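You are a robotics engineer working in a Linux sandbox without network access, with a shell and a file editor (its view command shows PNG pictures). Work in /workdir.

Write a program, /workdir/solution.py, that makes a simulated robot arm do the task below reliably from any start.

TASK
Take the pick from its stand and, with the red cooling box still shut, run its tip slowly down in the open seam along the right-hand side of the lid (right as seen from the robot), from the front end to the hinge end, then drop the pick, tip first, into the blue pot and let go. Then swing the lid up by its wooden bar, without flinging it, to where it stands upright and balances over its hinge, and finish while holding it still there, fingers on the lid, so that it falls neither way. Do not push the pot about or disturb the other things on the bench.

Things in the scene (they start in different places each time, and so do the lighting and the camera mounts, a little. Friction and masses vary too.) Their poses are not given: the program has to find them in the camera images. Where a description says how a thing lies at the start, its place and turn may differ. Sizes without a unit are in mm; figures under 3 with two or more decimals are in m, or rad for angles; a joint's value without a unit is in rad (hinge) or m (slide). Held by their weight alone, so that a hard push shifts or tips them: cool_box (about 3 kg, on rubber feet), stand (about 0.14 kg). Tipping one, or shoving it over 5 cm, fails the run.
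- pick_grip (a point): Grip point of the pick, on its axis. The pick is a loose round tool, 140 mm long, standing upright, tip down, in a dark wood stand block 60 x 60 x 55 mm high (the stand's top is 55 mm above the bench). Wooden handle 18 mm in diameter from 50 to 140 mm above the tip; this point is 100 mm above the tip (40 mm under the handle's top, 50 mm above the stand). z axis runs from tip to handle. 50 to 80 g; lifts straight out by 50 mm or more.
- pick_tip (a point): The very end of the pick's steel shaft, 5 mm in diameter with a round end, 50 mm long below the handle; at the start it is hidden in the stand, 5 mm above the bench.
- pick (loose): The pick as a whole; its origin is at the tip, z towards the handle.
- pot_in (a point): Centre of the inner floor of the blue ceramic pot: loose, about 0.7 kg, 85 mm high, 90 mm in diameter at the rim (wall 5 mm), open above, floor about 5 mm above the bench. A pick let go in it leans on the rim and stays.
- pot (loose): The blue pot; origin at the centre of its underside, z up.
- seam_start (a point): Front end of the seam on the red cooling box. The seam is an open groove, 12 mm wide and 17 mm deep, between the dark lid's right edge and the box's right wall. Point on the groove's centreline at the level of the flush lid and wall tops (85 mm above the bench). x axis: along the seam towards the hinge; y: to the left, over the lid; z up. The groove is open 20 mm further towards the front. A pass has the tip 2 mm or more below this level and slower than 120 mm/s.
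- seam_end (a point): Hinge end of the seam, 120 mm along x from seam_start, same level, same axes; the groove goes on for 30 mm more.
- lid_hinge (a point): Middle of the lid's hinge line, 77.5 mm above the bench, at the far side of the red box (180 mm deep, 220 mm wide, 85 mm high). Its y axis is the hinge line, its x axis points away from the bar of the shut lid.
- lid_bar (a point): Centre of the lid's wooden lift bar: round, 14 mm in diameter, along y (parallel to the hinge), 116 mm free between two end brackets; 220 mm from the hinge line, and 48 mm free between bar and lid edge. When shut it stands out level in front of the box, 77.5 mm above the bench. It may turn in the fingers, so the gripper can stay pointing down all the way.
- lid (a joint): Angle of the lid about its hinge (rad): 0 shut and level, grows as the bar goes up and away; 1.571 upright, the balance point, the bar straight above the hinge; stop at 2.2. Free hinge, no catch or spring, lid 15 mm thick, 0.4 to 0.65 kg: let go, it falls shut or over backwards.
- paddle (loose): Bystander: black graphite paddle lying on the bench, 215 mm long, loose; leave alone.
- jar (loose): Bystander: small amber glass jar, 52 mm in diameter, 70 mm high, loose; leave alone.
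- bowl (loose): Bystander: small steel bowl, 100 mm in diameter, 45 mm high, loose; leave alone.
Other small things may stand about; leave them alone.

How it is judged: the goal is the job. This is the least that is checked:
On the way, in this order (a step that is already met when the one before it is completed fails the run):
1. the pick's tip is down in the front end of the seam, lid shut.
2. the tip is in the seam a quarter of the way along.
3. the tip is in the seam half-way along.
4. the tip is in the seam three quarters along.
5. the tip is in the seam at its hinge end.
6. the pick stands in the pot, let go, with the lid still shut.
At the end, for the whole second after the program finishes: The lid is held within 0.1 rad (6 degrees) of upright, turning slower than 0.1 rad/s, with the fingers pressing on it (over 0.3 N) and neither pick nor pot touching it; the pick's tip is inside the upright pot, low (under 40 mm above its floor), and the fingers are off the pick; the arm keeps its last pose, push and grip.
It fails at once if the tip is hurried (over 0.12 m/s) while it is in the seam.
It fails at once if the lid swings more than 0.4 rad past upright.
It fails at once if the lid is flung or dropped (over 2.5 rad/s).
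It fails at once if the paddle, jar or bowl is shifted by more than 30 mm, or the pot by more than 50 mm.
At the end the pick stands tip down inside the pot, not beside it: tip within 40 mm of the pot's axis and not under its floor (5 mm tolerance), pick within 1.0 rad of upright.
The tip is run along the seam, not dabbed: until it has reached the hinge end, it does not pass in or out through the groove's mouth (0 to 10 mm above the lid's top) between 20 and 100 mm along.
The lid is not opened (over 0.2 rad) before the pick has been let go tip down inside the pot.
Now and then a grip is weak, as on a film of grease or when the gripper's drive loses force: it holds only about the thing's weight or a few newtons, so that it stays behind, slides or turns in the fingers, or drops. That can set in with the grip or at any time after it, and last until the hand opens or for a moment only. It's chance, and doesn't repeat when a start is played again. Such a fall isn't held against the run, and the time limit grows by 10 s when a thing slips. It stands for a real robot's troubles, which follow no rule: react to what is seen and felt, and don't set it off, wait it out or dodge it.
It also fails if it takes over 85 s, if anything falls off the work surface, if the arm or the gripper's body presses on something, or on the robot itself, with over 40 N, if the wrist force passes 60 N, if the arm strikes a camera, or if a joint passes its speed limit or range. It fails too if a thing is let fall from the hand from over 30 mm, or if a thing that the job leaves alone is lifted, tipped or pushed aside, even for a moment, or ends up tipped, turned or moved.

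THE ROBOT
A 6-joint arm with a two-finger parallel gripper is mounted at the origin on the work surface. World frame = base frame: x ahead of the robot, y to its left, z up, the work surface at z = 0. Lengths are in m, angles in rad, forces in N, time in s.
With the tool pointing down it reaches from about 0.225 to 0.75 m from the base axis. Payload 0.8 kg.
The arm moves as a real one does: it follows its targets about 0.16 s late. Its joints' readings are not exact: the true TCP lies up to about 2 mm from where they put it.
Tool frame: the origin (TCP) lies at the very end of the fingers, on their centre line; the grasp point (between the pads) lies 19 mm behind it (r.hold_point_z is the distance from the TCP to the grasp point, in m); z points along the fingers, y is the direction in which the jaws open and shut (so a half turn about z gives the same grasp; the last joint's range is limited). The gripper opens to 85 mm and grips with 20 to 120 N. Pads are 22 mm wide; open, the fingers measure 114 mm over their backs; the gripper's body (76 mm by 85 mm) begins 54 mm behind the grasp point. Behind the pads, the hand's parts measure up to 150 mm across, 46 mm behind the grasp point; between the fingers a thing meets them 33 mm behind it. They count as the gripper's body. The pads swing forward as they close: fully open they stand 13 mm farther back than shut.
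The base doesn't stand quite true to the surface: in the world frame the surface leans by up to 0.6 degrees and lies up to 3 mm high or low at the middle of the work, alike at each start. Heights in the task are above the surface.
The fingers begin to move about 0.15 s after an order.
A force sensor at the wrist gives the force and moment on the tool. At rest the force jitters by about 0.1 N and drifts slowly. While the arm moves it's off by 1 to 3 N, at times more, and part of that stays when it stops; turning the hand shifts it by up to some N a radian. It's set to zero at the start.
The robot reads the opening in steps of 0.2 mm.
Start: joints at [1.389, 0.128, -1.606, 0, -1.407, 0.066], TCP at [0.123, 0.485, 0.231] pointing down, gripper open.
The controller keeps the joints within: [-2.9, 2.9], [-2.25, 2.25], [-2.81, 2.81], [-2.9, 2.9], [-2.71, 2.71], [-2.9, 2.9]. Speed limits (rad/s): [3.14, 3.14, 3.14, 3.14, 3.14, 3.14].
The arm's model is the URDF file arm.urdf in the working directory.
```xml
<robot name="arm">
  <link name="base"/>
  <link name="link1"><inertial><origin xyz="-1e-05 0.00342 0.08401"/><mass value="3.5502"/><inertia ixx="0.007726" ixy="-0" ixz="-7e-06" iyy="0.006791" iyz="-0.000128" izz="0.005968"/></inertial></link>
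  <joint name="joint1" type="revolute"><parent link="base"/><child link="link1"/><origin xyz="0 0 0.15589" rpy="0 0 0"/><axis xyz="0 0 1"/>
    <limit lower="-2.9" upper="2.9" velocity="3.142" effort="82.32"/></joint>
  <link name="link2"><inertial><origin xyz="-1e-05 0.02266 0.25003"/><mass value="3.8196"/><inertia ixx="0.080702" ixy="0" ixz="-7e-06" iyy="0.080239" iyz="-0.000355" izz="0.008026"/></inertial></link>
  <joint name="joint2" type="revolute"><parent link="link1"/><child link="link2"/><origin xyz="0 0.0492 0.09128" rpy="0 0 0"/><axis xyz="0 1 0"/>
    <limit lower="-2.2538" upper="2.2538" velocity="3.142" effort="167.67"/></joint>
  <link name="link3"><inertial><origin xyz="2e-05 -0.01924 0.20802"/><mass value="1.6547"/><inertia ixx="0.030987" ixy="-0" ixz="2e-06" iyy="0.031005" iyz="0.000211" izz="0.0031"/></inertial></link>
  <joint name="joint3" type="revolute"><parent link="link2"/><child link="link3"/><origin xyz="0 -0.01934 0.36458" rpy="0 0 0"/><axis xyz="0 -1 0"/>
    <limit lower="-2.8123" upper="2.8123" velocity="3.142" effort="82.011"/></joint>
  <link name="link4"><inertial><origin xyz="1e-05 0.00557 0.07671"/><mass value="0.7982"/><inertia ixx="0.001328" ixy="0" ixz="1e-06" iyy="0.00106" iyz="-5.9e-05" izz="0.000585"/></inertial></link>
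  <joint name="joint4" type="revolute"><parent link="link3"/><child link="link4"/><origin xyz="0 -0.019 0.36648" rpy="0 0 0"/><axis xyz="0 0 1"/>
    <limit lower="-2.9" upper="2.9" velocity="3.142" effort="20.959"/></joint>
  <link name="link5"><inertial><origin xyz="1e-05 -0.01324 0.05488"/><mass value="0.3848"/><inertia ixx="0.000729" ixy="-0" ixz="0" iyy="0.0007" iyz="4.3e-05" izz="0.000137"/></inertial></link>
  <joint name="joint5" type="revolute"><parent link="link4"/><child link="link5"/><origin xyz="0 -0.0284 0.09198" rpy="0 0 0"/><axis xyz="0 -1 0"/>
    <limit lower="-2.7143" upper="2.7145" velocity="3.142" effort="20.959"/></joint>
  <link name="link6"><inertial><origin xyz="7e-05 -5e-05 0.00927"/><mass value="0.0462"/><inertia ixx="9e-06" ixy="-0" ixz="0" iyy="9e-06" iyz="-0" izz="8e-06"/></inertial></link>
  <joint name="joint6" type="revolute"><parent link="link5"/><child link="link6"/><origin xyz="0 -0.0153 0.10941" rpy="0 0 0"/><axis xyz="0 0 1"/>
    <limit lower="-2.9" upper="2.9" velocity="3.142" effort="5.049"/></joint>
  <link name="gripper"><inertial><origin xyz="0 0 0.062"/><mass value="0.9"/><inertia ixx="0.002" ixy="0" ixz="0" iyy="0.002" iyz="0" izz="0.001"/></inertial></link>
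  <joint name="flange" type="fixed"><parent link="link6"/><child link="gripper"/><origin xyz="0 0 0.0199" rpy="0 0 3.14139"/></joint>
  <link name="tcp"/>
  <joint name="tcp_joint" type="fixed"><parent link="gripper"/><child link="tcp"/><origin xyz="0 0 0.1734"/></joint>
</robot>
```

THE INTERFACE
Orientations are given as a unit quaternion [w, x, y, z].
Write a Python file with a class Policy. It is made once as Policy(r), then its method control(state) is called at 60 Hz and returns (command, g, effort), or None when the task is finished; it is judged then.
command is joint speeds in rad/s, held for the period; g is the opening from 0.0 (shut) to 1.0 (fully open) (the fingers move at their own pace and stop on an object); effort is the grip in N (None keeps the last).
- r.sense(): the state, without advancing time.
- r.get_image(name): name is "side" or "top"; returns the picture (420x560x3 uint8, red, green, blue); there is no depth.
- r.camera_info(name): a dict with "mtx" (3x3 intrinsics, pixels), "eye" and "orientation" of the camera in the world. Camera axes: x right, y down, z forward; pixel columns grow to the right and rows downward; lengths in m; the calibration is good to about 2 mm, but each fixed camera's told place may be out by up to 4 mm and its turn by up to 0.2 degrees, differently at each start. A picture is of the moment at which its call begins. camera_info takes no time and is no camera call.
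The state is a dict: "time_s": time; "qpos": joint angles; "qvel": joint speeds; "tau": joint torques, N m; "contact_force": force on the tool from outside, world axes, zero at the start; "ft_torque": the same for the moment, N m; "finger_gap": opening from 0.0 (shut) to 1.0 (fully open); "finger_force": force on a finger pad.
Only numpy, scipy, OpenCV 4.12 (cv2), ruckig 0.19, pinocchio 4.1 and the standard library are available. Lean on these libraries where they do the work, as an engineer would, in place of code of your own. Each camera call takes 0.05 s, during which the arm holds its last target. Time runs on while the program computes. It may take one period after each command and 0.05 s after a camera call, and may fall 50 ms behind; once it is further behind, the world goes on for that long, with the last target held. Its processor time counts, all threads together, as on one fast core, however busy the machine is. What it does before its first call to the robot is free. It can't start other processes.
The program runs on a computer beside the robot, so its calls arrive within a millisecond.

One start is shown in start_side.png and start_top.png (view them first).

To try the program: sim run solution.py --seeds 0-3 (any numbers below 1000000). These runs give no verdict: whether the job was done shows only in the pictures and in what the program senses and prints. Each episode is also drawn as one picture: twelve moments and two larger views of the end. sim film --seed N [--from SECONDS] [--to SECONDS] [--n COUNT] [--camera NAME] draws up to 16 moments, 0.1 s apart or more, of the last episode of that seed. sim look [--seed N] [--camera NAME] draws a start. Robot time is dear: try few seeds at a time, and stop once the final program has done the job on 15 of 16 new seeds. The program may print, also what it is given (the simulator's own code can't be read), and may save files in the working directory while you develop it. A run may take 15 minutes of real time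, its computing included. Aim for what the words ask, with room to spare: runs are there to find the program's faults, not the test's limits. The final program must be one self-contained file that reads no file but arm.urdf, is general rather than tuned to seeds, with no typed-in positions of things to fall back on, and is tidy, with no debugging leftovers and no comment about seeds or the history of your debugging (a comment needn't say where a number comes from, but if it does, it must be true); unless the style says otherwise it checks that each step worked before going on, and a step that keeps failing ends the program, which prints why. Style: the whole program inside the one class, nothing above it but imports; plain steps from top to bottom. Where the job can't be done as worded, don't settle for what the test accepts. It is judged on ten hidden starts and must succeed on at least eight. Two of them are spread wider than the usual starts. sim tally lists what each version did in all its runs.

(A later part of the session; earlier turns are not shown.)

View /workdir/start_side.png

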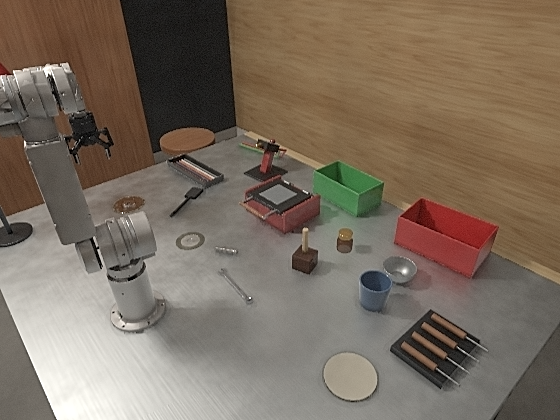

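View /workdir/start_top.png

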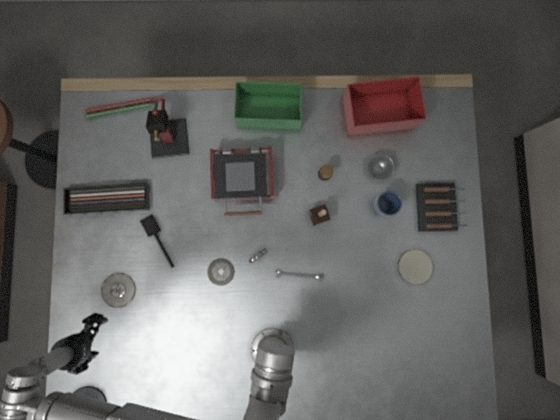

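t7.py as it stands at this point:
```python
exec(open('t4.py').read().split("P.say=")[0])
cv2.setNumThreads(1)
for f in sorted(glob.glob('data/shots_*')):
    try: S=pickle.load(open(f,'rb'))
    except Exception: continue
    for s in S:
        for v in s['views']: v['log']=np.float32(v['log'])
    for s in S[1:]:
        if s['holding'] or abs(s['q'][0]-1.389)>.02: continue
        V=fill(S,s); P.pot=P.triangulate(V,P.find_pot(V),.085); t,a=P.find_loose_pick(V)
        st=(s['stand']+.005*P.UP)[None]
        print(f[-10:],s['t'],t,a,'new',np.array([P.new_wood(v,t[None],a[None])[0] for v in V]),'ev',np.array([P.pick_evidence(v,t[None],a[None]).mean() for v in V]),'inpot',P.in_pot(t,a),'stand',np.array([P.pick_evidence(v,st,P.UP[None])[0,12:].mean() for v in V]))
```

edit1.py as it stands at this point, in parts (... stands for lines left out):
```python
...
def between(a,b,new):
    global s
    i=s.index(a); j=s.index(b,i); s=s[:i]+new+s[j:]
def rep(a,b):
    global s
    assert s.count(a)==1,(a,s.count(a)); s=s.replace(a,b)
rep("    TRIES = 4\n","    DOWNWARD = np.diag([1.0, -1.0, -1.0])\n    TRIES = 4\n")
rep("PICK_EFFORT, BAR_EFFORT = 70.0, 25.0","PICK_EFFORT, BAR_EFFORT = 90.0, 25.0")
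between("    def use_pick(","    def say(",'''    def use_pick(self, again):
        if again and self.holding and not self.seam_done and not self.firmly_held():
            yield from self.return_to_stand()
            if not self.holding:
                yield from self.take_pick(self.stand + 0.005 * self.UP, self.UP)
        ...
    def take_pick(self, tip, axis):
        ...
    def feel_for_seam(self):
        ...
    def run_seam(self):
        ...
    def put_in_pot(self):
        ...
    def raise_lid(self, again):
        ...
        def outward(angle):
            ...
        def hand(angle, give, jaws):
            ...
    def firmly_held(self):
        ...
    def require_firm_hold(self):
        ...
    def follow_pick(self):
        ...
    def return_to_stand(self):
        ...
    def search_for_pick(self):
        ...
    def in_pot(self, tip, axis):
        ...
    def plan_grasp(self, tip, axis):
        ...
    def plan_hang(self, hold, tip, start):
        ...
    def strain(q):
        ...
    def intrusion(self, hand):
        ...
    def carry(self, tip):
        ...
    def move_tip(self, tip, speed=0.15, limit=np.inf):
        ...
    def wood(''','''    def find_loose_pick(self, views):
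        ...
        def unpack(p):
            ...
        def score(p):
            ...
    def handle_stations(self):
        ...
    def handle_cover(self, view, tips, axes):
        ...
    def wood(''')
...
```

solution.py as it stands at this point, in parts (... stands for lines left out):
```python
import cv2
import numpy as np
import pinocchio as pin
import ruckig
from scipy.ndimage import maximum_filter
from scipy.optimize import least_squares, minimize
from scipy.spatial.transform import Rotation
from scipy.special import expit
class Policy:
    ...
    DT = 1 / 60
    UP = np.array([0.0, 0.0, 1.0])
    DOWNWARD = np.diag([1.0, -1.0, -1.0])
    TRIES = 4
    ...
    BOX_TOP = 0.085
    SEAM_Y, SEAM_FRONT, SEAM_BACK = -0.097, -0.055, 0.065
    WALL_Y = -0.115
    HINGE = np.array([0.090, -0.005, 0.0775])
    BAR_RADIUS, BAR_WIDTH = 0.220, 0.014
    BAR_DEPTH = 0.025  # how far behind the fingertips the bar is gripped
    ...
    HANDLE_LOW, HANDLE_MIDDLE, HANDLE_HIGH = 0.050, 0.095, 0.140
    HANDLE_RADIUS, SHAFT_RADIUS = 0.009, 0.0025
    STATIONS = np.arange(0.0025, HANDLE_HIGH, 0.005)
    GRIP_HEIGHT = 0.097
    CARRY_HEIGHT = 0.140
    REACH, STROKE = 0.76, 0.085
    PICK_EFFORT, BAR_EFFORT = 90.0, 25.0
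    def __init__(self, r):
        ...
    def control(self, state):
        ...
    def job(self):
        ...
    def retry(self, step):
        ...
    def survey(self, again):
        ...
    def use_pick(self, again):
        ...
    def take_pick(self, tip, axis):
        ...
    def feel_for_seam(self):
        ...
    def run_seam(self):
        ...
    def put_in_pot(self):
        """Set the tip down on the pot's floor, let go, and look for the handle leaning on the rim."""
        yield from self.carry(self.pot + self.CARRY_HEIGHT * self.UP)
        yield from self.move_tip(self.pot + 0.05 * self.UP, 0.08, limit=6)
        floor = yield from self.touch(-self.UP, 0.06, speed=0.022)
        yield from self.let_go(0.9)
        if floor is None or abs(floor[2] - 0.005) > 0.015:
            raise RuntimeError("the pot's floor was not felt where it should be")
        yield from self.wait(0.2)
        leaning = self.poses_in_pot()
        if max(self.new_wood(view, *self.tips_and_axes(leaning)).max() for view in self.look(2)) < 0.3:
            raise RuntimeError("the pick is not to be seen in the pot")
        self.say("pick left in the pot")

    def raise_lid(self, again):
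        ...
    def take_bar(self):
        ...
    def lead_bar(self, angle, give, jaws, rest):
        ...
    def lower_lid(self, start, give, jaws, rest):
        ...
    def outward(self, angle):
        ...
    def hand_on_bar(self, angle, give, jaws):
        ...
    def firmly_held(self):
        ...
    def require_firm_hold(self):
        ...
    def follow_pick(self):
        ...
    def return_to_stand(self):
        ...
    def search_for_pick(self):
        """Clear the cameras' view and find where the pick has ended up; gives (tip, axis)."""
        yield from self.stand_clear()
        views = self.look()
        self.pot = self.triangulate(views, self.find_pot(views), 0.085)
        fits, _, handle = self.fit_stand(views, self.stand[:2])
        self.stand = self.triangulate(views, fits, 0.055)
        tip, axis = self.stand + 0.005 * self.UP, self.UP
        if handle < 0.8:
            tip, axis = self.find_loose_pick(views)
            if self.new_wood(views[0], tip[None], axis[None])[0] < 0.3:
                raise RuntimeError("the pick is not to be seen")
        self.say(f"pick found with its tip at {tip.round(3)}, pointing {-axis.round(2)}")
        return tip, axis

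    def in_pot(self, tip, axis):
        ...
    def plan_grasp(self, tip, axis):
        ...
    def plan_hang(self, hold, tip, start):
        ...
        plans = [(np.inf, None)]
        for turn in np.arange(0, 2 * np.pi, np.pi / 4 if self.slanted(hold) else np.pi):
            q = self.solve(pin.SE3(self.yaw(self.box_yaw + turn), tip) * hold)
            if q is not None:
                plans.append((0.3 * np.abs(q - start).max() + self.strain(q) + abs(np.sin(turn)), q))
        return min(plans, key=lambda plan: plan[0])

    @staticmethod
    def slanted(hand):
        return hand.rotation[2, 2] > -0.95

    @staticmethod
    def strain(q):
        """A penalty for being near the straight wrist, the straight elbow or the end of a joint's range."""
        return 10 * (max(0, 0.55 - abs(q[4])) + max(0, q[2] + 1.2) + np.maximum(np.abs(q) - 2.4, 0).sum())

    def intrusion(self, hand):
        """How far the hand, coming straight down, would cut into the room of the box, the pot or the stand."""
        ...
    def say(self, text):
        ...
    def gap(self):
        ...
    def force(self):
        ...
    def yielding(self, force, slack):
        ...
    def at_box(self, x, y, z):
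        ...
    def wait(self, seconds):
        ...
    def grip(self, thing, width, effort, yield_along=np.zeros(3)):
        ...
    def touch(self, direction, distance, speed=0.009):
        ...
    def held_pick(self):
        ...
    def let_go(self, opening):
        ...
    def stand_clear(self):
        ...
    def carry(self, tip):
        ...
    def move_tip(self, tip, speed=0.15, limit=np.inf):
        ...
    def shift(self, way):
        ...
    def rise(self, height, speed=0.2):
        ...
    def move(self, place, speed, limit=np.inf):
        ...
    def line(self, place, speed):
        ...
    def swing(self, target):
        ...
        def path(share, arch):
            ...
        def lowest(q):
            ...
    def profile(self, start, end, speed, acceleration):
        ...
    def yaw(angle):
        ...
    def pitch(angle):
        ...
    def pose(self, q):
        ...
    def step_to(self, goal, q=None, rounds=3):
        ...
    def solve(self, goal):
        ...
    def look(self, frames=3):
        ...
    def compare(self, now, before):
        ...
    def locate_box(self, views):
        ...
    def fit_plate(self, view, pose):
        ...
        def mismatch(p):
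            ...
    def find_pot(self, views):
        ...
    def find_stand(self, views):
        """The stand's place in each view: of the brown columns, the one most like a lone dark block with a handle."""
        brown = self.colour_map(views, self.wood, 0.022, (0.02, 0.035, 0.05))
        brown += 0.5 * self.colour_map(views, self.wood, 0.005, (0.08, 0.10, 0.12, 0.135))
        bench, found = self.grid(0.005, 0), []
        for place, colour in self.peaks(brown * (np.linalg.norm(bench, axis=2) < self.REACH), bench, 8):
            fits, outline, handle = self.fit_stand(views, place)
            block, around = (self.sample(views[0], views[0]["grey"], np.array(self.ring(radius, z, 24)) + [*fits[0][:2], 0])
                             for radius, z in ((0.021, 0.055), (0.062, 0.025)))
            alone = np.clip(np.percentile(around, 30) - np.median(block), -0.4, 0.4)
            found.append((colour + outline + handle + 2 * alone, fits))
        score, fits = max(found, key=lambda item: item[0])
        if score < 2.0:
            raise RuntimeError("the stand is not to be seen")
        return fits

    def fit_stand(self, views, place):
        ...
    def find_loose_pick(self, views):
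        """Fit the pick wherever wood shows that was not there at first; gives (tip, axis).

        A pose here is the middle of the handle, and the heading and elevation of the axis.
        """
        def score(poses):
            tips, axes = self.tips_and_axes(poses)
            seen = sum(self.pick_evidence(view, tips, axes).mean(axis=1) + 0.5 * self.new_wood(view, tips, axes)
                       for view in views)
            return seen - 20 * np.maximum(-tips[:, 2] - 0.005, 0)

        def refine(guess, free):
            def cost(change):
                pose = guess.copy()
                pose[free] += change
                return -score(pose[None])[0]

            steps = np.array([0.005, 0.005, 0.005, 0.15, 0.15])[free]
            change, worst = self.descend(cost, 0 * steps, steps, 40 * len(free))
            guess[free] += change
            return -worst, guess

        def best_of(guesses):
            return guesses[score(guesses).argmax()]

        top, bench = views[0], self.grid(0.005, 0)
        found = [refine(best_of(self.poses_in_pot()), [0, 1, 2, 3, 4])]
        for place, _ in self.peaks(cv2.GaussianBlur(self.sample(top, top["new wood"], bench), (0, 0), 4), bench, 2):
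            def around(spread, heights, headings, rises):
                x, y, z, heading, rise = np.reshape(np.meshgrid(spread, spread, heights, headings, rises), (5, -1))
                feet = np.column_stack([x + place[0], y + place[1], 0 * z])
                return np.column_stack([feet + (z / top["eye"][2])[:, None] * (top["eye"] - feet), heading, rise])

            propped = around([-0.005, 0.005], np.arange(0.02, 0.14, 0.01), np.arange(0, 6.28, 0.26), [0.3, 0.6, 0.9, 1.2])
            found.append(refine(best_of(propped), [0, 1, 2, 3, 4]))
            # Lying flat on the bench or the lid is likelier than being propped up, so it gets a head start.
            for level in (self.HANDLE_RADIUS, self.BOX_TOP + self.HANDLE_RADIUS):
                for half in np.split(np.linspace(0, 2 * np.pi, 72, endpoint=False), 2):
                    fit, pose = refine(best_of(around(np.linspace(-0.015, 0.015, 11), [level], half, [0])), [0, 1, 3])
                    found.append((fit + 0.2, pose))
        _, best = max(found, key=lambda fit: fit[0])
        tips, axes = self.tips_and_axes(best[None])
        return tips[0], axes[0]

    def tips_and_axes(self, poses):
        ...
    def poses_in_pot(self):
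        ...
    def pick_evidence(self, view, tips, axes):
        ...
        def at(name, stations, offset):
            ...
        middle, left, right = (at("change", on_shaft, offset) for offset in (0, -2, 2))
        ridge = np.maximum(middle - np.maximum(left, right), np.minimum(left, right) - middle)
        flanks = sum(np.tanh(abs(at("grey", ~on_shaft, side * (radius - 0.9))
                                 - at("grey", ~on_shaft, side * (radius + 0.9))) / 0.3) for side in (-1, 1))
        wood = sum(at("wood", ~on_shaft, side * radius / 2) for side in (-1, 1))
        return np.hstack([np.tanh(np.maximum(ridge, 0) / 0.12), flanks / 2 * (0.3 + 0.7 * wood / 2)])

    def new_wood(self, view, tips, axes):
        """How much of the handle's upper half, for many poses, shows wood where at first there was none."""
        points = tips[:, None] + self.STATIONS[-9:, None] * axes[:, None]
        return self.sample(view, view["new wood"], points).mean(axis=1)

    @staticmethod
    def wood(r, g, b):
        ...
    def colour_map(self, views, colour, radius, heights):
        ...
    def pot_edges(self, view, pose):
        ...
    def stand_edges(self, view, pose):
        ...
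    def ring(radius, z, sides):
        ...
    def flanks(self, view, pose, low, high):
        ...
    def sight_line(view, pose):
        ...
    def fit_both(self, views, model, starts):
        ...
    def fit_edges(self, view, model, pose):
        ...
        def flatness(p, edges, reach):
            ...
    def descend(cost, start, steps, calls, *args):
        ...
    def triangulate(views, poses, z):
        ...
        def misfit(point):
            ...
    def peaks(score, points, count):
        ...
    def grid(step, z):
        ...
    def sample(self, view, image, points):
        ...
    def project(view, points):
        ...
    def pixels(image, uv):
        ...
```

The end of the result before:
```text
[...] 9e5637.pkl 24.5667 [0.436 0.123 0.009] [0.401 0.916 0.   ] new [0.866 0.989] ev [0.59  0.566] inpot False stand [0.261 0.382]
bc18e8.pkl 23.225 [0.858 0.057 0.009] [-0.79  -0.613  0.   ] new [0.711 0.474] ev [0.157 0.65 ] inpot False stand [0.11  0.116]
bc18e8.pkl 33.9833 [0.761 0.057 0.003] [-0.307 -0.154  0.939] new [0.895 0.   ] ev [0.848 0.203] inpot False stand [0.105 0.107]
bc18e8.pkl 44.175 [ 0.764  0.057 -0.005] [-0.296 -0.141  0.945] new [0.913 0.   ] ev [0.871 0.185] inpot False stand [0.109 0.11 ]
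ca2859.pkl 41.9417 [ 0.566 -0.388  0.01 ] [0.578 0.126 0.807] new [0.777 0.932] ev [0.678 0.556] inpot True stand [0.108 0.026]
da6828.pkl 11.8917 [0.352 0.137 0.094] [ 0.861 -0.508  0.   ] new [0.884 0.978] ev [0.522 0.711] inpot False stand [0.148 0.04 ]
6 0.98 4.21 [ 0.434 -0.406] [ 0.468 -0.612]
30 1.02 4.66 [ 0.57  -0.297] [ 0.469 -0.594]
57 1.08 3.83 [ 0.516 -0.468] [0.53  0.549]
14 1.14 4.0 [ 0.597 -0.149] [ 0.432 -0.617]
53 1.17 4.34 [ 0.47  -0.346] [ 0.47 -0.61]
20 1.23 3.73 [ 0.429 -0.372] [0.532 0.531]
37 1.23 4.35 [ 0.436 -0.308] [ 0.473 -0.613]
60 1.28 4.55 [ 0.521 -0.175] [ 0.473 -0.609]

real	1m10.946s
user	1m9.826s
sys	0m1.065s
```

```bash
cd /workdir; cat > t11.py <<'E'
exec(open('t4.py').read().split("P.say=")[0])
np.set_printoptions(precision=2,linewidth=220)
S=pickle.load(open('data/shots_da6828.pkl','rb'))
for s in S:
    for v in s['views']: v['log']=np.float32(v['log'])
V=fill(S,S[-1]); a=np.array([.861,-.508,0]); t=np.array([.352,.137,.094]); ims=[]
H=((t,a),(t+.19*a,-a))
for v in V:
    c=P.project(v,t+.095*a).astype(int)-45
    for im in (((np.exp(v['log'])-10)*1.3)[...,::-1],np.dstack([v['change']*200+128]*3),np.dstack([v['new wood']*255]*3)):
        im=cv2.resize(im.clip(0,255).astype(np.uint8)[c[1]:c[1]+90,c[0]:c[0]+90],None,fx=6,fy=6,interpolation=cv2.INTER_NEAREST)
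        for z in (0,.05,.14,.19): cv2.circle(im,tuple(((P.project(v,t+z*a)-c+.5)*6).astype(int)),2,(0,255,0),-1)
        ims.append(im)
    for h in H: print(P.pick_evidence(v,h[0][None],h[1][None])[0])
cv2.imwrite('a.png',np.vstack([np.hstack(ims[:3]),np.hstack(ims[3:])]))
E
python3 t11.py
```

View /workdir/a.png

```text
[0.13 0.01 0.   0.17 0.15 0.5  0.18 0.   0.   0.   0.57 0.48 0.48 0.6  0.83 0.84 0.84 0.81 0.85 0.87 0.88 0.87 0.88 0.89 0.76 0.81 0.78 0.28]
[0.83 0.98 0.99 1.   1.   1.   1.   1.   1.   0.99 0.28 0.78 0.81 0.77 0.89 0.88 0.87 0.88 0.87 0.85 0.81 0.84 0.84 0.83 0.6  0.48 0.48 0.57]
[0.11 0.12 0.07 0.   0.04 0.   0.25 0.75 0.57 0.77 0.91 0.98 0.94 0.98 0.97 0.96 1.   0.99 0.99 0.98 0.97 0.98 0.98 0.99 0.9  0.97 0.86 0.93]
[0.   0.   0.   0.   0.27 0.8  0.94 0.95 0.2  0.51 0.93 0.87 0.96 0.9  0.99 0.98 0.98 0.97 0.98 0.99 0.99 1.   0.96 0.97 0.98 0.95 0.98 0.92]
```

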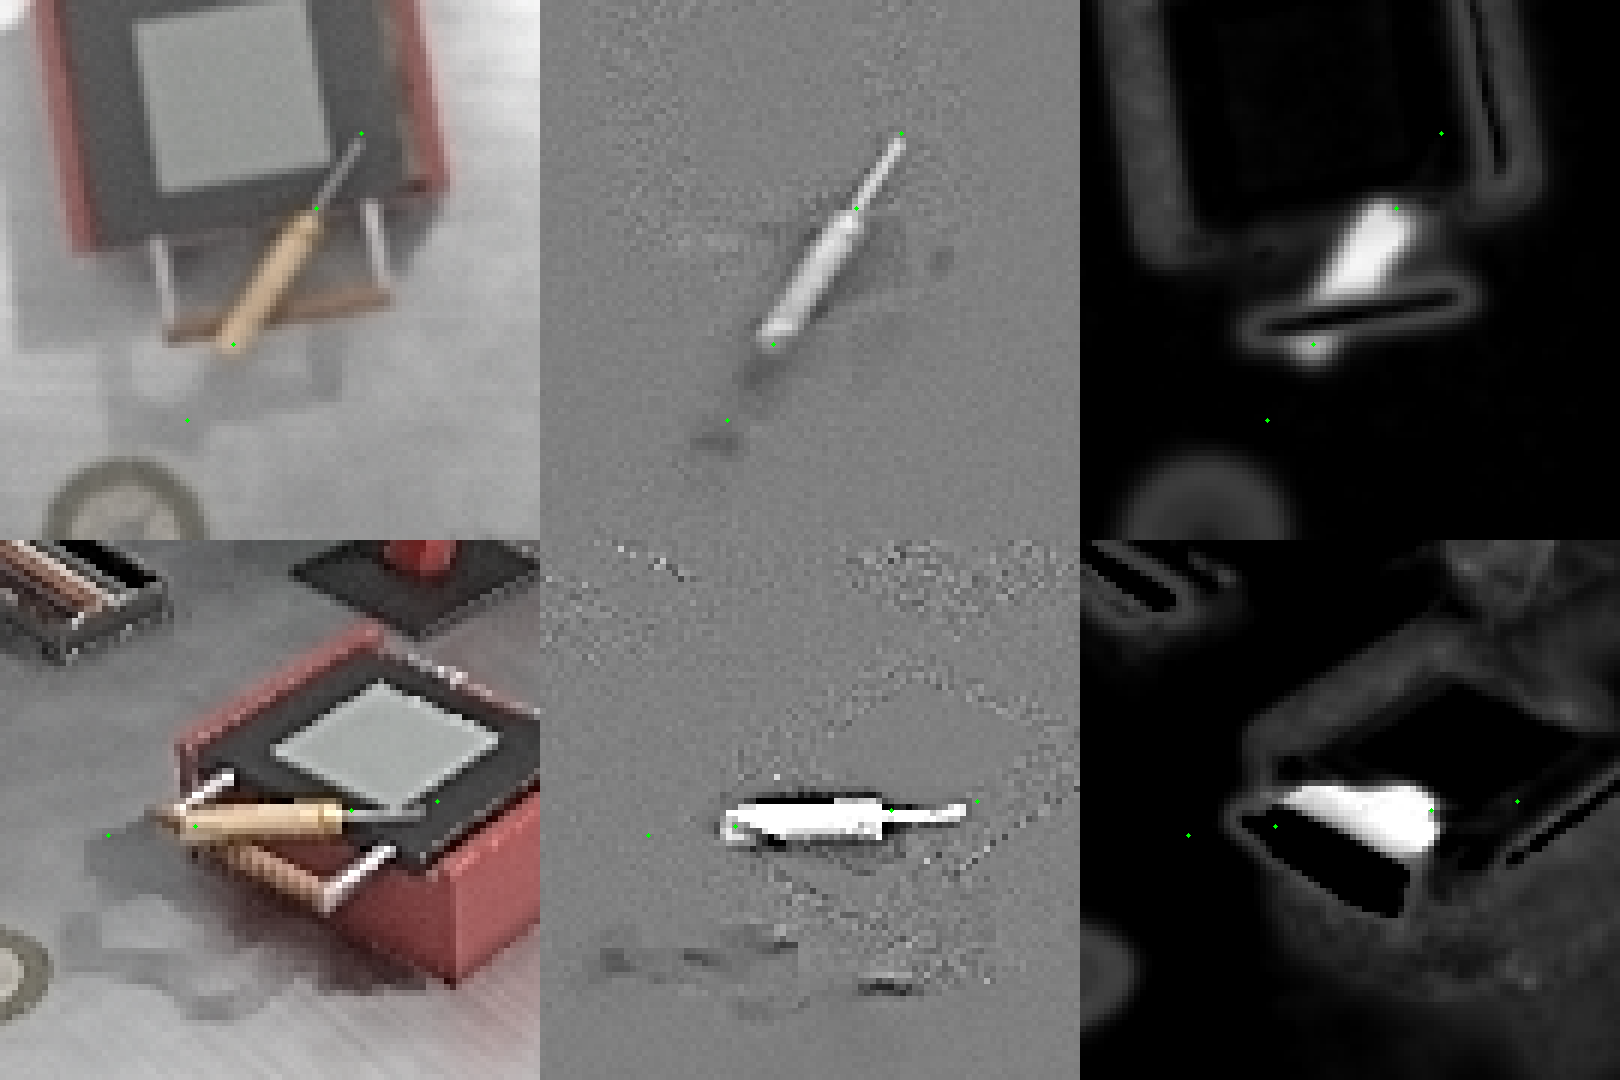

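```bash
cd /workdir; cat > edit11.py <<'E'
exec(open('edit1.py').read().split('rep("    TRIES')[0])
between("    def new_wood(","    @staticmethod\n    def wood(",'''    def new_wood(self, view, tips, axes, beyond=HANDLE_LOW):
        """For many poses: how much of the handle beyond a height shows wood where at first there was none."""
        points = tips[:, None] + self.STATIONS[self.STATIONS > beyond, None] * axes[:, None]
        return self.sample(view, view["new wood"], points).mean(axis=1)

''')
rep('''        leaning = self.poses_in_pot()
        if max(self.new_wood(view, *self.tips_and_axes(leaning)).max() for view in self.look(2)) < 0.3:''','''        tips, axes = self.tips_and_axes(self.poses_in_pot())
        if max(self.new_wood(view, tips, axes, self.HANDLE_MIDDLE).max() for view in self.look(2)) < 0.3:''')
rep("axis[None])[0] < 0.3:","axis[None])[0] < 0.25:")
rep("if score < 2.0:","if score < 2.5:")
rep('''            block, around = (self.sample(views[0], views[0]["grey"], np.array(self.ring(radius, z, 24)) + [*fits[0][:2], 0])
                             for radius, z in ((0.021, 0.055), (0.062, 0.025)))''','''            rings = np.array([self.ring(0.021, 0.055, 24), self.ring(0.062, 0.025, 24)]) + [*fits[0][:2], 0]
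            block, around = (self.sample(views[0], views[0]["grey"], ring) for ring in rings)''')
rep("np.arange(0, 6.28, 0.26), [0.3, 0.6, 0.9, 1.2])","headings[::3], [0.3, 0.6, 0.9, 1.2])")
rep("np.split(np.linspace(0, 2 * np.pi, 72, endpoint=False), 2)","np.split(headings, 2)")
rep("        found = [refine(best_of(self.poses_in_pot())","        headings = np.linspace(0, 2 * np.pi, 72, endpoint=False)\n        found = [refine(best_of(self.poses_in_pot())")
open('solution.py','w').write(s)
E
python3 edit11.py; python3 t7.py | cut -c1-150; awk 'length>120' solution.py; sed -n 1,560p solution.py
```

```text
3bb033.pkl 27.6 [ 0.92  -0.295  0.094] [-1.     0.013  0.   ] new [0.171 0.237] ev [0.178 0.408] inpot False stand [0.878 0.847]
3ec6ec.pkl 42.85 [ 0.631 -0.385  0.001] [-0.238  0.253  0.938] new [0.916 0.627] ev [0.851 0.475] inpot True stand [0.09  0.021]
4d2b44.pkl 11.75 [ 0.478 -0.018  0.009] [-0.913 -0.408  0.   ] new [0.864 0.926] ev [0.478 0.608] inpot False stand [0.142 0.04 ]
4d2b44.pkl 24.6167 [ 0.477 -0.013  0.009] [-0.881 -0.472  0.   ] new [0.847 0.928] ev [0.462 0.624] inpot False stand [0.146 0.042]
4d2b44.pkl 62.15 [ 0.499 -0.258  0.009] [0.08  0.031 0.996] new [0.622 0.375] ev [0.375 0.446] inpot True stand [0.137 0.045]
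51fc5b.pkl 14.2667 [ 0.319 -0.075  0.009] [0.832 0.555 0.   ] new [0.743 0.892] ev [0.416 0.641] inpot False stand [0.054 0.092]
51fc5b.pkl 22.0583 [ 0.318 -0.076  0.009] [0.832 0.555 0.   ] new [0.743 0.894] ev [0.413 0.652] inpot False stand [0.065 0.091]
51fc5b.pkl 29.7167 [ 0.318 -0.075  0.009] [0.834 0.552 0.   ] new [0.744 0.892] ev [0.408 0.64 ] inpot False stand [0.055 0.093]
605dc7.pkl 28.8083 [ 0.641 -0.18   0.009] [-0.929 -0.369  0.   ] new [0.796 0.848] ev [0.506 0.543] inpot False stand [0.207 0.293]
6a4381.pkl 47.9333 [ 0.543 -0.439  0.009] [0.462 0.317 0.828] new [0.799 0.925] ev [0.589 0.655] inpot True stand [0.068 0.085]
9d88a3.pkl 11.25 [ 0.553 -0.137  0.009] [0.166 0.986 0.   ] new [0.881 0.836] ev [0.451 0.825] inpot False stand [0.159 0.064]
9e5637.pkl 11.3083 [0.438 0.126 0.009] [0.396 0.918 0.   ] new [0.879 0.989] ev [0.601 0.581] inpot False stand [0.186 0.373]
9e5637.pkl 17.8333 [0.438 0.125 0.009] [0.365 0.931 0.   ] new [0.844 0.989] ev [0.516 0.667] inpot False stand [0.193 0.371]
9e5637.pkl 24.5667 [0.438 0.125 0.009] [0.365 0.931 0.   ] new [0.852 0.99 ] ev [0.531 0.641] inpot False stand [0.261 0.382]
bc18e8.pkl 23.225 [ 0.821  0.028 -0.004] [-0.596 -0.574  0.562] new [0.429 0.989] ev [0.146 0.826] inpot False stand [0.11  0.116]
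bc18e8.pkl 33.9833 [ 0.764  0.06  -0.005] [-0.309 -0.173  0.935] new [0.926 0.   ] ev [0.85  0.214] inpot False stand [0.105 0.107]
bc18e8.pkl 44.175 [ 0.764  0.058 -0.005] [-0.303 -0.161  0.939] new [0.924 0.   ] ev [0.862 0.18 ] inpot False stand [0.109 0.11 ]
ca2859.pkl 41.9417 [ 0.566 -0.388  0.01 ] [0.579 0.129 0.805] new [0.8   0.936] ev [0.675 0.553] inpot True stand [0.108 0.026]
da6828.pkl 11.8917 [0.511 0.038 0.094] [-0.836  0.549  0.   ] new [0.659 0.623] ev [0.828 0.837] inpot False stand [0.148 0.04 ]
import cv2
import numpy as np
import pinocchio as pin
import ruckig
from scipy.ndimage import maximum_filter
from scipy.optimize import least_squares, minimize
from scipy.spatial.transform import Rotation
from scipy.special import expit


class Policy:
    """Run the pick along the box's seam, leave it in the pot, and hold the lid upright.

    The steps are generators that yield one joint target per period. A step that finds
    something wrong raises RuntimeError, and is then tried again from a fresh look.
    """

    DT = 1 / 60
    UP = np.array([0.0, 0.0, 1.0])
    DOWNWARD = np.diag([1.0, -1.0, -1.0])
    TRIES = 4

    # Box frame: origin on the bench under the lid's pale plate, x to the hinge, y to the left.
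    BOX_TOP = 0.085
    SEAM_Y, SEAM_FRONT, SEAM_BACK = -0.097, -0.055, 0.065
    WALL_Y = -0.115
    HINGE = np.array([0.090, -0.005, 0.0775])
    BAR_RADIUS, BAR_WIDTH = 0.220, 0.014
    BAR_DEPTH = 0.025  # how far behind the fingertips the bar is gripped

    # Pick frame: origin at the tip, z towards the handle, y along the jaws' travel.
    HANDLE_LOW, HANDLE_MIDDLE, HANDLE_HIGH = 0.050, 0.095, 0.140
    HANDLE_RADIUS, SHAFT_RADIUS = 0.009, 0.0025
    STATIONS = np.arange(0.0025, HANDLE_HIGH, 0.005)
    GRIP_HEIGHT = 0.097
    CARRY_HEIGHT = 0.140

    REACH, STROKE = 0.76, 0.085
    PICK_EFFORT, BAR_EFFORT = 90.0, 25.0

    def __init__(self, r):
        self.model = pin.buildModelFromUrdf("arm.urdf")
        self.data = self.model.createData()
        self.tcp = self.model.getFrameId("tcp")
        self.r = r
        self.state = r.sense()
        self.home = np.array(self.state["qpos"])
        self.q = self.home.copy()
        self.opening, self.effort = 1.0, self.PICK_EFFORT
        self.holding = None
        self.camera_shift = {"top": np.zeros(3), "side": np.zeros(3)}
        self.first_pictures = {}
        self.grasps_tried = []
        self.seam_done = False
        self.steps = self.job()

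    def control(self, state):
        self.state = state
        try:
            if self.holding and self.gap() < 0.007:
                lost, self.holding = self.holding, None
                target = self.steps.throw(RuntimeError(f"the {lost} slipped out of the fingers"))
            else:
                target = next(self.steps)
        except StopIteration:
            return None
        speed = (target - self.q) / self.DT
        speed /= max(1.0, np.abs(speed).max() / 2.0)
        self.q = self.q + speed * self.DT
        return speed, self.opening, self.effort

    # ------------------------------------------------------------------ the job

    def job(self):
        try:
            yield from self.retry(self.survey)
            yield from self.retry(self.use_pick)
            yield from self.retry(self.raise_lid)
            self.say("done: seam run, pick in the pot, lid held upright")
        except RuntimeError as error:
            self.say(f"giving up: {error}")

    def retry(self, step):
        for attempt in range(self.TRIES):
            try:
                return (yield from step(again=attempt > 0))
            except RuntimeError as error:
                self.say(f"{step.__name__}: {error}")
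                yield from self.wait(0.3)
        raise RuntimeError(f"{step.__name__} failed {self.TRIES} times")

    def survey(self, again):
        """Find the box, the pot and the stand, and make the two cameras agree on them."""
        views = self.look()
        box_fits, stand_fits = self.locate_box(views), self.find_stand(views)
        self.stand = self.triangulate(views, stand_fits, 0.055)
        self.pot = self.triangulate(views, self.find_pot(views), 0.085)
        for view, box, stand in zip(views, box_fits, stand_fits):
            self.camera_shift[view["name"]][:2] = (self.box + self.stand - box - stand)[:2] / 2
        self.first_pictures = {view["name"]: view["log"] for view in views}
        self.say(f"box at {self.box[:2].round(3)} turned {self.box_yaw:.3f}, "
                 f"pot at {self.pot[:2].round(3)}, stand at {self.stand[:2].round(3)}")
        yield self.q

    def use_pick(self, again):
        if self.holding and not self.seam_done and not self.firmly_held():
            yield from self.return_to_stand()
        if not self.holding:
            tip, axis = self.stand + 0.005 * self.UP, self.UP
            if again:
                tip, axis = yield from self.search_for_pick()
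                if self.seam_done and self.in_pot(tip, axis):
                    return
            yield from self.take_pick(tip, axis)
        if not self.seam_done:
            yield from self.feel_for_seam()
            yield from self.run_seam()
        yield from self.put_in_pot()

    def take_pick(self, tip, axis):
        above, grasp, self.hold = self.plan_grasp(tip, axis)
        lying = axis[2] < 0.2
        self.opening = 0.42 if lying else 0.5
        yield from self.swing(above)
        if lying:
            # A lying pick is slim: feel for what it lies on, and close while skimming that.
            yield from self.move(grasp.translation + 0.01 * self.UP, 0.1, limit=8)
            if (yield from self.touch(-self.UP, 0.025)) is not None:
                yield from self.move(self.pose(self.state["qpos"]).translation + 0.001 * self.UP, 0.05)
        else:
            yield from self.move(grasp.translation, 0.12, limit=10)
        yield from self.grip("pick", 2 * self.HANDLE_RADIUS, self.PICK_EFFORT, yield_along=lying * self.UP)
        self.grasps_tried = []
        if axis[2] > 0.99:
            self.stand = np.r_[self.held_pick().translation[:2], 0]
        yield from self.rise(self.CARRY_HEIGHT + self.GRIP_HEIGHT, 0.15)
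        self.say("pick lifted")

    def feel_for_seam(self):
        """Touch the lid's top and the wall's outside with the pick, which fixes the seam to about a millimetre."""
        x, top, on_lid = self.SEAM_FRONT - 0.005, self.BOX_TOP, self.SEAM_Y + 0.025
        left = self.yaw(self.box_yaw)[:, 1]
        yield from self.carry(self.at_box(x, on_lid, self.CARRY_HEIGHT))
        self.require_firm_hold()
        tip = yield from self.touch(-self.UP, self.CARRY_HEIGHT - top + 0.025, speed=0.02)
        if tip is None:
            raise RuntimeError("the tip did not meet the lid")
        height_error = tip[2] - top
        self.hold.translation += height_error * self.UP

        yield from self.move_tip(self.at_box(x, on_lid, top + 0.012))
        self.require_firm_hold()
        yield from self.move_tip(self.at_box(x, self.WALL_Y - 0.016, top + 0.012))
        yield from self.move_tip(self.at_box(x, self.WALL_Y - 0.016, top - 0.009), 0.05, limit=6)
        tip = yield from self.touch(left, 0.028)
        yield from self.shift(-(0.028 if tip is None else 0.006) * left)
        yield from self.shift(0.019 * self.UP)
        if tip is None:
            raise RuntimeError("the tip did not meet the box's wall")
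        self.require_firm_hold()
        side_error = left @ (tip - self.at_box(x, self.WALL_Y - self.SHAFT_RADIUS, top))
        self.seam = self.at_box(0, self.SEAM_Y + side_error, top)
        self.say(f"touch corrects the seam by {1000 * height_error:.1f} mm up, {1000 * side_error:.1f} mm left")

    def run_seam(self):
        """Go down at the front end, draw the tip along at half depth, and feel the floor at the hinge end."""
        along, sink = self.yaw(self.box_yaw)[:, 0], -0.009 * self.UP
        front = self.seam + (self.SEAM_FRONT - 0.005) * along
        back = self.seam + (self.SEAM_BACK + 0.007) * along
        yield from self.move_tip(front - sink)
        if (yield from self.touch(-self.UP, -2 * sink[2], speed=0.012)) is not None:
            yield from self.shift(-2 * sink)
            raise RuntimeError("the tip did not go down into the seam")
        try:
            for _ in range(self.TRIES):
                yield from self.move_tip(back + sink, 0.04, limit=12)
                yield from self.follow_pick()
                if along @ (back - self.held_pick().translation) < 0.007:
                    break
            else:
                raise RuntimeError("the tip lags behind the hand")
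        except RuntimeError:
            if self.holding:
                # The tip may leave the groove only at its ends.
                yield from self.move_tip(front + sink, 0.04)
                yield from self.shift(-2 * sink)
            raise
        floor = yield from self.touch(-self.UP, 0.016)
        yield from self.move_tip(back - sink, 0.05)
        if floor is None:
            raise RuntimeError("the tip was not down in the seam at its hinge end")
        self.seam_done = True
        self.say(f"seam run; its floor felt {1000 * (self.BOX_TOP - floor[2]):.1f} mm down at the hinge end")

    def put_in_pot(self):
        """Set the tip down on the pot's floor, let go, and look for the handle leaning on the rim."""
        yield from self.carry(self.pot + self.CARRY_HEIGHT * self.UP)
        yield from self.move_tip(self.pot + 0.05 * self.UP, 0.08, limit=6)
        floor = yield from self.touch(-self.UP, 0.06, speed=0.022)
        yield from self.let_go(0.9)
        if floor is None or abs(floor[2] - 0.005) > 0.015:
            raise RuntimeError("the pot's floor was not felt where it should be")
        yield from self.wait(0.2)
        tips, axes = self.tips_and_axes(self.poses_in_pot())
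        if max(self.new_wood(view, tips, axes, self.HANDLE_MIDDLE).max() for view in self.look(2)) < 0.3:
            raise RuntimeError("the pick is not to be seen in the pot")
        self.say("pick left in the pot")

    def raise_lid(self, again):
        if again:
            yield from self.stand_clear()
            self.locate_box(self.look())
        jaws, rest = yield from self.take_bar()

        # The bar rolls a little on the pads. Needing to give way more than that means it has slid towards their ends.
        give = 0.0
        for angle, in self.profile([0], [np.pi / 2], 0.35, 0.6):
            give = yield from self.lead_bar(angle, give, jaws, rest)
            slid = angle < 1.3 and give > 0.004 + 0.012 * np.sin(angle)
            if slid or np.linalg.norm(self.force() - rest) > 30:
                yield from self.lower_lid(angle, give, jaws, rest)
                raise RuntimeError("the bar has slid in the fingers" if slid else "the lid jams")
        yield from self.wait(0.8)

        # Upright, the bar is caged between the fingers, so a slack grip can be taken anew on the spot.
        for _ in range(self.TRIES):
            if self.state["finger_force"] > 0.4 * self.BAR_EFFORT:
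                return
            self.say("the grip on the bar is slack; gripping again")
            self.opening = 0.26
            yield from self.wait(0.4)
            yield from self.grip("bar", self.BAR_WIDTH, self.BAR_EFFORT)
        self.say("the grip on the bar stays slack, but the fingers still cage it")

    def take_bar(self):
        """Pinch the shut lid's bar from above; gives (the jaws' turn, the force reading with nothing held)."""
        options = [(self.solve(pin.SE3(np.eye(3), 0.13 * self.UP) * self.hand_on_bar(0, 0, jaws)), jaws)
                   for jaws in (-np.pi / 2, np.pi / 2)]
        options = [option for option in options if option[0] is not None]
        if not options:
            raise RuntimeError("the bar is out of reach")
        above, jaws = min(options, key=lambda option: abs(option[0][5]))
        self.opening = 0.45
        yield from self.swing(above)
        place = self.hand_on_bar(0, 0, jaws).translation
        yield from self.move(place, 0.12, limit=12)
        yield from self.wait(0.2)
        rest = self.force()
        yield from self.grip("bar", self.BAR_WIDTH, self.BAR_EFFORT, yield_along=self.outward(0))
        self.box = self.box + self.pose(self.q).translation - place
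        return jaws, rest

    def lead_bar(self, angle, give, jaws, rest):
        """One period on the bar's arc, yielding to the hinge's push or pull; gives the new radial give."""
        give = np.clip(give + self.yielding((self.force() - rest) @ self.outward(angle), 3.5), -0.01, 0.03)
        yield self.step_to(self.hand_on_bar(angle, give, jaws))
        return give

    def lower_lid(self, start, give, jaws, rest):
        """Lead the lid back until it rests on the box, so that the bar can be let go."""
        near = min(start, 0.16)
        for begin, end, speed in ((start, near, 0.3), (near, -0.02, 0.05)):
            for angle, in self.profile([begin], [end], speed, 0.6):
                give = yield from self.lead_bar(angle, give, jaws, rest)
< truncated 33 characters >d (self.force() - rest)[2] > 4:
                    return

    def outward(self, angle):
        """The direction from the hinge to the bar at a lid angle."""
        return self.yaw(self.box_yaw) @ [-np.cos(angle), 0, np.sin(angle)]

    def hand_on_bar(self, angle, give, jaws):
        """The TCP's pose at a lid angle: pointing down, but leaning out if the hinge is at the edge of reach."""
        hinge = self.at_box(*self.HINGE)
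        lean = np.clip((np.linalg.norm(hinge[:2]) - 0.70) / 0.25, 0, 0.4) * angle / (np.pi / 2)
        turn = self.yaw(self.box_yaw) @ self.pitch(-lean) @ self.DOWNWARD @ self.yaw(jaws)
        return pin.SE3(turn, hinge + (self.BAR_RADIUS + give) * self.outward(angle) + self.BAR_DEPTH * turn[:, 2])

    # ------------------------------------------------------------------ when the pick slips

    def firmly_held(self):
        overlap = self.HANDLE_HIGH - self.hold.translation[2]
        return self.state["finger_force"] > 0.3 * self.PICK_EFFORT and overlap > 0.017

    def require_firm_hold(self):
        if not self.firmly_held():
            raise RuntimeError("the pick is too loosely held to feel with")

    def follow_pick(self):
        """Look how the pick sits in the fingers. If it has slid or turned, take that up and give True.

        A slanted hand hides too much of the pick for this; then the touches alone have to tell.
        """
        if self.slanted(self.pose(self.q)):
            return False
        yield from self.wait(0.25)
        side = self.look(2)[1]
        pick = self.held_pick()
        pivot = self.hold.act(-self.r.hold_point_z * self.UP)[2]
        slide, turn = np.mgrid[-0.016:0.047:0.002, -0.9:0.91:0.025].reshape(2, -1)
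        axes = np.column_stack([np.sin(turn), 0 * turn, np.cos(turn)])
        tips = pivot * self.UP - (pivot + slide)[:, None] * axes
        free = self.STATIONS < (pivot + slide - 0.022)[:, None]
        sideways = self.yaw(np.pi / 2) @ self.sight_line(side, pick.translation)
        seen = [self.pick_evidence(side, tips @ pick.rotation.T + pick.translation + shift * sideways,
                                   axes @ pick.rotation.T) for shift in np.linspace(-0.006, 0.006, 7)]
        score = ((np.array(seen) - 0.3) * free).sum(axis=2).max(axis=0) - 1.0 * (abs(turn) > 0.04)
        best = score.argmax()
        unmoved = score[np.linalg.norm(tips, axis=1) < 0.008].max()
        if score[best] < max(unmoved + 1.0, 5.5) + 2 * abs(turn[best]):
            return False
        self.hold = pin.SE3(self.pitch(turn[best]), tips[best]).inverse() * self.hold
        self.say(f"the pick has slid {1000 * slide[best]:.0f} mm and turned {turn[best]:.2f} rad in the fingers")
        return True

    def return_to_stand(self):
        """Feel for the stand's hole, and let the pick go in it so that it can be gripped anew."""
        yield from self.carry(self.stand + self.CARRY_HEIGHT * self.UP)
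        for offset in 0.004 * np.array([[0, 0, 0], [1, 0, 0], [-1, 0, 0], [0, 1, 0], [0, -1, 0]]):
            yield from self.move_tip(self.stand + offset + 0.068 * self.UP, 0.08)
            if (yield from self.touch(-self.UP, 0.04, speed=0.015)) is None:
                yield from self.touch(-self.UP, 0.035, speed=0.015)
                yield from self.let_go(0.5)
                self.say("pick put back in its stand")
                return
            yield from self.shift(0.015 * self.UP)
        raise RuntimeError("the stand's hole was not found")

    def search_for_pick(self):
        """Clear the cameras' view and find where the pick has ended up; gives (tip, axis)."""
        yield from self.stand_clear()
        views = self.look()
        self.pot = self.triangulate(views, self.find_pot(views), 0.085)
        fits, _, handle = self.fit_stand(views, self.stand[:2])
        self.stand = self.triangulate(views, fits, 0.055)
        tip, axis = self.stand + 0.005 * self.UP, self.UP
        if handle < 0.8:
            tip, axis = self.find_loose_pick(views)
            if self.new_wood(views[0], tip[None], axis[None])[0] < 0.25:
                raise RuntimeError("the pick is not to be seen")
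        self.say(f"pick found with its tip at {tip.round(3)}, pointing {-axis.round(2)}")
        return tip, axis

    def in_pot(self, tip, axis):
        return axis[2] > 0.5 and tip[2] < 0.045 and np.linalg.norm((tip - self.pot)[:2]) < 0.05

    def plan_grasp(self, tip, axis):
        """Choose how to grip; gives (joints before the approach, TCP pose, TCP pose in the pick's frame).

        The hand takes part of any lean of the pick now, and the rest once the pick hangs straight.
        """
        lean = np.arccos(axis[2])
        heading = np.arctan2(axis[1], axis[0]) if lean > 0 else self.box_yaw
        pick = pin.SE3(self.yaw(heading) @ self.pitch(lean), tip)
        heights = [0.118] if self.in_pot(tip, axis) else [self.GRIP_HEIGHT] if lean < 1 else [0.075, 0.095, 0.112]
        plans = []
        for share in (0.5, 0.62, 0.74, 0.86) if lean > 0 else (0.5,):
            for half_turn in (0, np.pi):
                turn = self.pitch(-min(share * lean, 1.35)) @ self.DOWNWARD @ self.yaw(half_turn)
                hanging, _ = self.plan_hang(pin.SE3(turn, self.GRIP_HEIGHT * self.UP),
                                            self.at_box(0, self.SEAM_Y, self.BOX_TOP), self.q)
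                for height in heights:
                    hold = pin.SE3(turn, height * self.UP)
                    grasp = pick * hold
                    above = self.solve(pin.SE3(grasp.rotation, grasp.translation + 0.1 * self.UP))
                    if above is not None and hanging < np.inf:
                        awkward = (hanging + self.strain(above) + 2 * share + 20 * abs(height - self.GRIP_HEIGHT)
                                   + 400 * self.intrusion(grasp) + 2 * self.grasps_tried.count(share))
                        plans.append((awkward, share, above, grasp, hold))
        if not plans:
            raise RuntimeError("the pick lies out of reach")
        _, share, above, grasp, hold = min(plans, key=lambda plan: plan[0])
        self.grasps_tried.append(share)
        return above, grasp, hold

    def plan_hang(self, hold, tip, start):
        """The least awkward joints that hang the pick straight down to a place; gives (awkwardness, joints)."""
        plans = [(np.inf, None)]
        for turn in np.arange(0, 2 * np.pi, np.pi / 4 if self.slanted(hold) else np.pi):
            q = self.solve(pin.SE3(self.yaw(self.box_yaw + turn), tip) * hold)
            if q is not None:
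                plans.append((0.3 * np.abs(q - start).max() + self.strain(q) + abs(np.sin(turn)), q))
        return min(plans, key=lambda plan: plan[0])

    @staticmethod
    def slanted(hand):
        return hand.rotation[2, 2] > -0.95

    @staticmethod
    def strain(q):
        """A penalty for being near the straight wrist, the straight elbow or the end of a joint's range."""
        return 10 * (max(0, 0.55 - abs(q[4])) + max(0, q[2] + 1.2) + np.maximum(np.abs(q) - 2.4, 0).sum())

    def intrusion(self, hand):
        """How far the hand, coming straight down, would cut into the room of the box, the pot or the stand."""
        # Sections of the half-open hand: distance behind the TCP, half thickness, half width.
        sections = [(0.0, 0.011, 0.033), (0.035, 0.011, 0.04), (0.05, 0.018, 0.06), (0.065, 0.018, 0.07),
                    (0.075, 0.038, 0.045), (0.09, 0.038, 0.06), (0.13, 0.04, 0.045), (0.18, 0.045, 0.045)]
        points = np.array([[x * thick, y * wide, -back] for back, thick, wide in sections
                           for x in (-1, 0, 1) for y in (-1, -0.5, 0, 0.5, 1)]) @ hand.rotation.T + hand.translation
        blocks = [(self.at_box(0.015, -0.005, 0), [0.09, 0.11, self.BOX_TOP]),
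                  (self.at_box(-0.105, -0.005, 0), [0.033, 0.067, self.BOX_TOP]),
                  (self.pot, [0.042, 0.042, 0.085]), (self.stand, [0.036, 0.036, 0.055])]
        depths = [(half - np.abs((points - centre) @ self.yaw(self.box_yaw))).min(axis=1).max()
                  for centre, half in blocks]
        return sum(max(0.0, depth + 0.008) for depth in depths)

    def say(self, text):
        print(f"{self.state['time_s']:5.1f} s  {text}")

    # ------------------------------------------------------------------ moving and feeling

    def gap(self):
        return self.state["finger_gap"] * self.STROKE

    def force(self):
        return np.array(self.state["contact_force"])

    def yielding(self, force, slack):
        """How far to give way in one period to the part of a force that exceeds the slack."""
        return 0.0015 * self.DT * (force - np.clip(force, -slack, slack))

    def at_box(self, x, y, z):
        return self.box + self.yaw(self.box_yaw) @ [x, y, z]

    def wait(self, seconds):
        for _ in range(round(seconds / self.DT)):
            yield self.q

    def grip(self, thing, width, effort, yield_along=np.zeros(3)):
        """Close gently, giving way to any push along yield_along, and check what is held."""
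        yield from self.wait(0.2)
        rest, pose, self.effort = self.force(), self.pose(self.q), effort
        closing = np.arange(self.opening, (width - 0.004) / self.STROKE, -0.02 * self.DT / self.STROKE)
        for opening in np.r_[closing, np.zeros(25)]:
            self.opening = opening
            pose.translation += self.yielding((self.force() - rest) @ yield_along, 1.0) * yield_along
            yield self.step_to(pose)
        if abs(self.gap() - width) > 0.005:
            self.opening = 0.5
            raise RuntimeError(f"the fingers closed to {1000 * self.gap():.0f} mm, not on the {thing}")
        self.holding = thing

    def touch(self, direction, distance, speed=0.009):
        """Creep until the pick meets something; gives the tip's place there, or None."""
        yield from self.wait(0.2)
        rest = self.force()
        for target in self.line(self.pose(self.q).translation + distance * direction, speed):
            if (rest - self.force()) @ direction > 2.5:
                return self.held_pick().translation
            rest += 0.02 * (self.force() - rest)
            yield target
        return None

    def held_pick(self):
        return self.pose(self.state["qpos"]) * self.hold.inverse()

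    def let_go(self, opening):
        self.holding, self.opening = None, opening
        yield from self.wait(0.6)
        yield from self.rise(self.CARRY_HEIGHT + self.GRIP_HEIGHT)

    def stand_clear(self):
        """Let go of anything and go back to the start, out of the cameras' way."""
        yield from self.let_go(0.5)
        yield from self.swing(self.home)
        yield from self.wait(0.3)

    def carry(self, tip):
        """Bring the pick, hanging straight down, to a place above everything on the bench."""
        yield from self.rise(self.CARRY_HEIGHT + self.GRIP_HEIGHT)
        for _ in range(self.TRIES):
            _, target = self.plan_hang(self.hold, tip, self.q)
            if target is None:
                raise RuntimeError("the pick cannot be held upright there")
            yield from self.swing(target)
            if not (yield from self.follow_pick()):
                return
        raise RuntimeError("the pick keeps moving in the fingers")

    def move_tip(self, tip, speed=0.15, limit=np.inf):
        hand = self.pose(self.q)
        yield from self.move(hand.translation + tip - (hand * self.hold.inverse()).translation, speed, limit)

    def shift(self, way):
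        yield from self.move(self.pose(self.q).translation + way, 0.06)

    def rise(self, height, speed=0.2):
        place = self.pose(self.q).translation
        if place[2] < height:
            yield from self.move(np.r_[place[:2], height], speed)

    def move(self, place, speed, limit=np.inf):
        """Move the TCP in a straight line; back off and fail if the force changes by more than the limit."""
        start, rest = self.pose(self.q).translation, self.force()
        for target in self.line(place, speed):
            if np.linalg.norm(self.force() - rest) > limit:
                here = self.pose(self.state["qpos"]).translation
                yield self.step_to(pin.SE3(self.pose(self.q).rotation, here))
                yield from self.line(here + 0.003 * (start - place) / np.linalg.norm(start - place), speed)
                raise RuntimeError("something is in the way")
            yield target

    def line(self, place, speed):
        start = self.pose(self.q)
        way = place - start.translation
        length = np.linalg.norm(way) + 1e-9
        for done, in self.profile([0], [length], speed, 1.0):
            yield self.step_to(pin.SE3(start.rotation, start.translation + way * done / length))

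    def swing(self, target):
        """Move in joint space, arching the shoulder if the hand or the pick would otherwise dip on the way."""
        start, shoulder = self.q, np.eye(6)[1]
        length = np.abs(target - start).max() + 1e-9

        def path(share, arch):
            return start + share * (target - start) - arch * np.sin(np.pi * share) * shoulder

        def lowest(q):
            hand = self.pose(q)
            return (hand * self.hold.inverse() if self.holding == "pick" else hand).translation[2]

        floor = min(lowest(start), lowest(target)) - 0.015
        for arch in np.arange(0, 0.7, 0.05):
            if all(lowest(path(share, arch)) > floor for share in np.linspace(0, 1, 21)):
                break
        for done, in self.profile([0], [length], 1.3, 2.5):
            yield path(done / length, arch)

    def profile(self, start, end, speed, acceleration):
        """Jerk-limited samples, one per period, on the straight line from start to end."""
        count = len(start)
        ask = ruckig.InputParameter(count)
        ask.current_position, ask.target_position = list(start), list(end)
        ask.max_velocity, ask.max_acceleration = [speed] * count, [acceleration] * count
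        ask.max_jerk = [10 * acceleration] * count
        ask.synchronization = ruckig.Synchronization.Phase
        path = ruckig.Trajectory(count)
        ruckig.Ruckig(count).calculate(ask, path)
        for tick in range(1, int(path.duration / self.DT) + 2):
            yield np.array(path.at_time(min(tick * self.DT, path.duration))[0])

    # ------------------------------------------------------------------ kinematics

    @staticmethod
    def yaw(angle):
        return pin.utils.rotate("z", float(angle))

    @staticmethod
    def pitch(angle):
        return pin.utils.rotate("y", float(angle))

    def pose(self, q):
        pin.framesForwardKinematics(self.model, self.data, np.asarray(q))
        return self.data.oMf[self.tcp].copy()

    def step_to(self, goal, q=None, rounds=3):
        """Damped Newton inverse kinematics, starting from the present joint target unless told otherwise."""
        q = self.q if q is None else q
        for _ in range(rounds):
```

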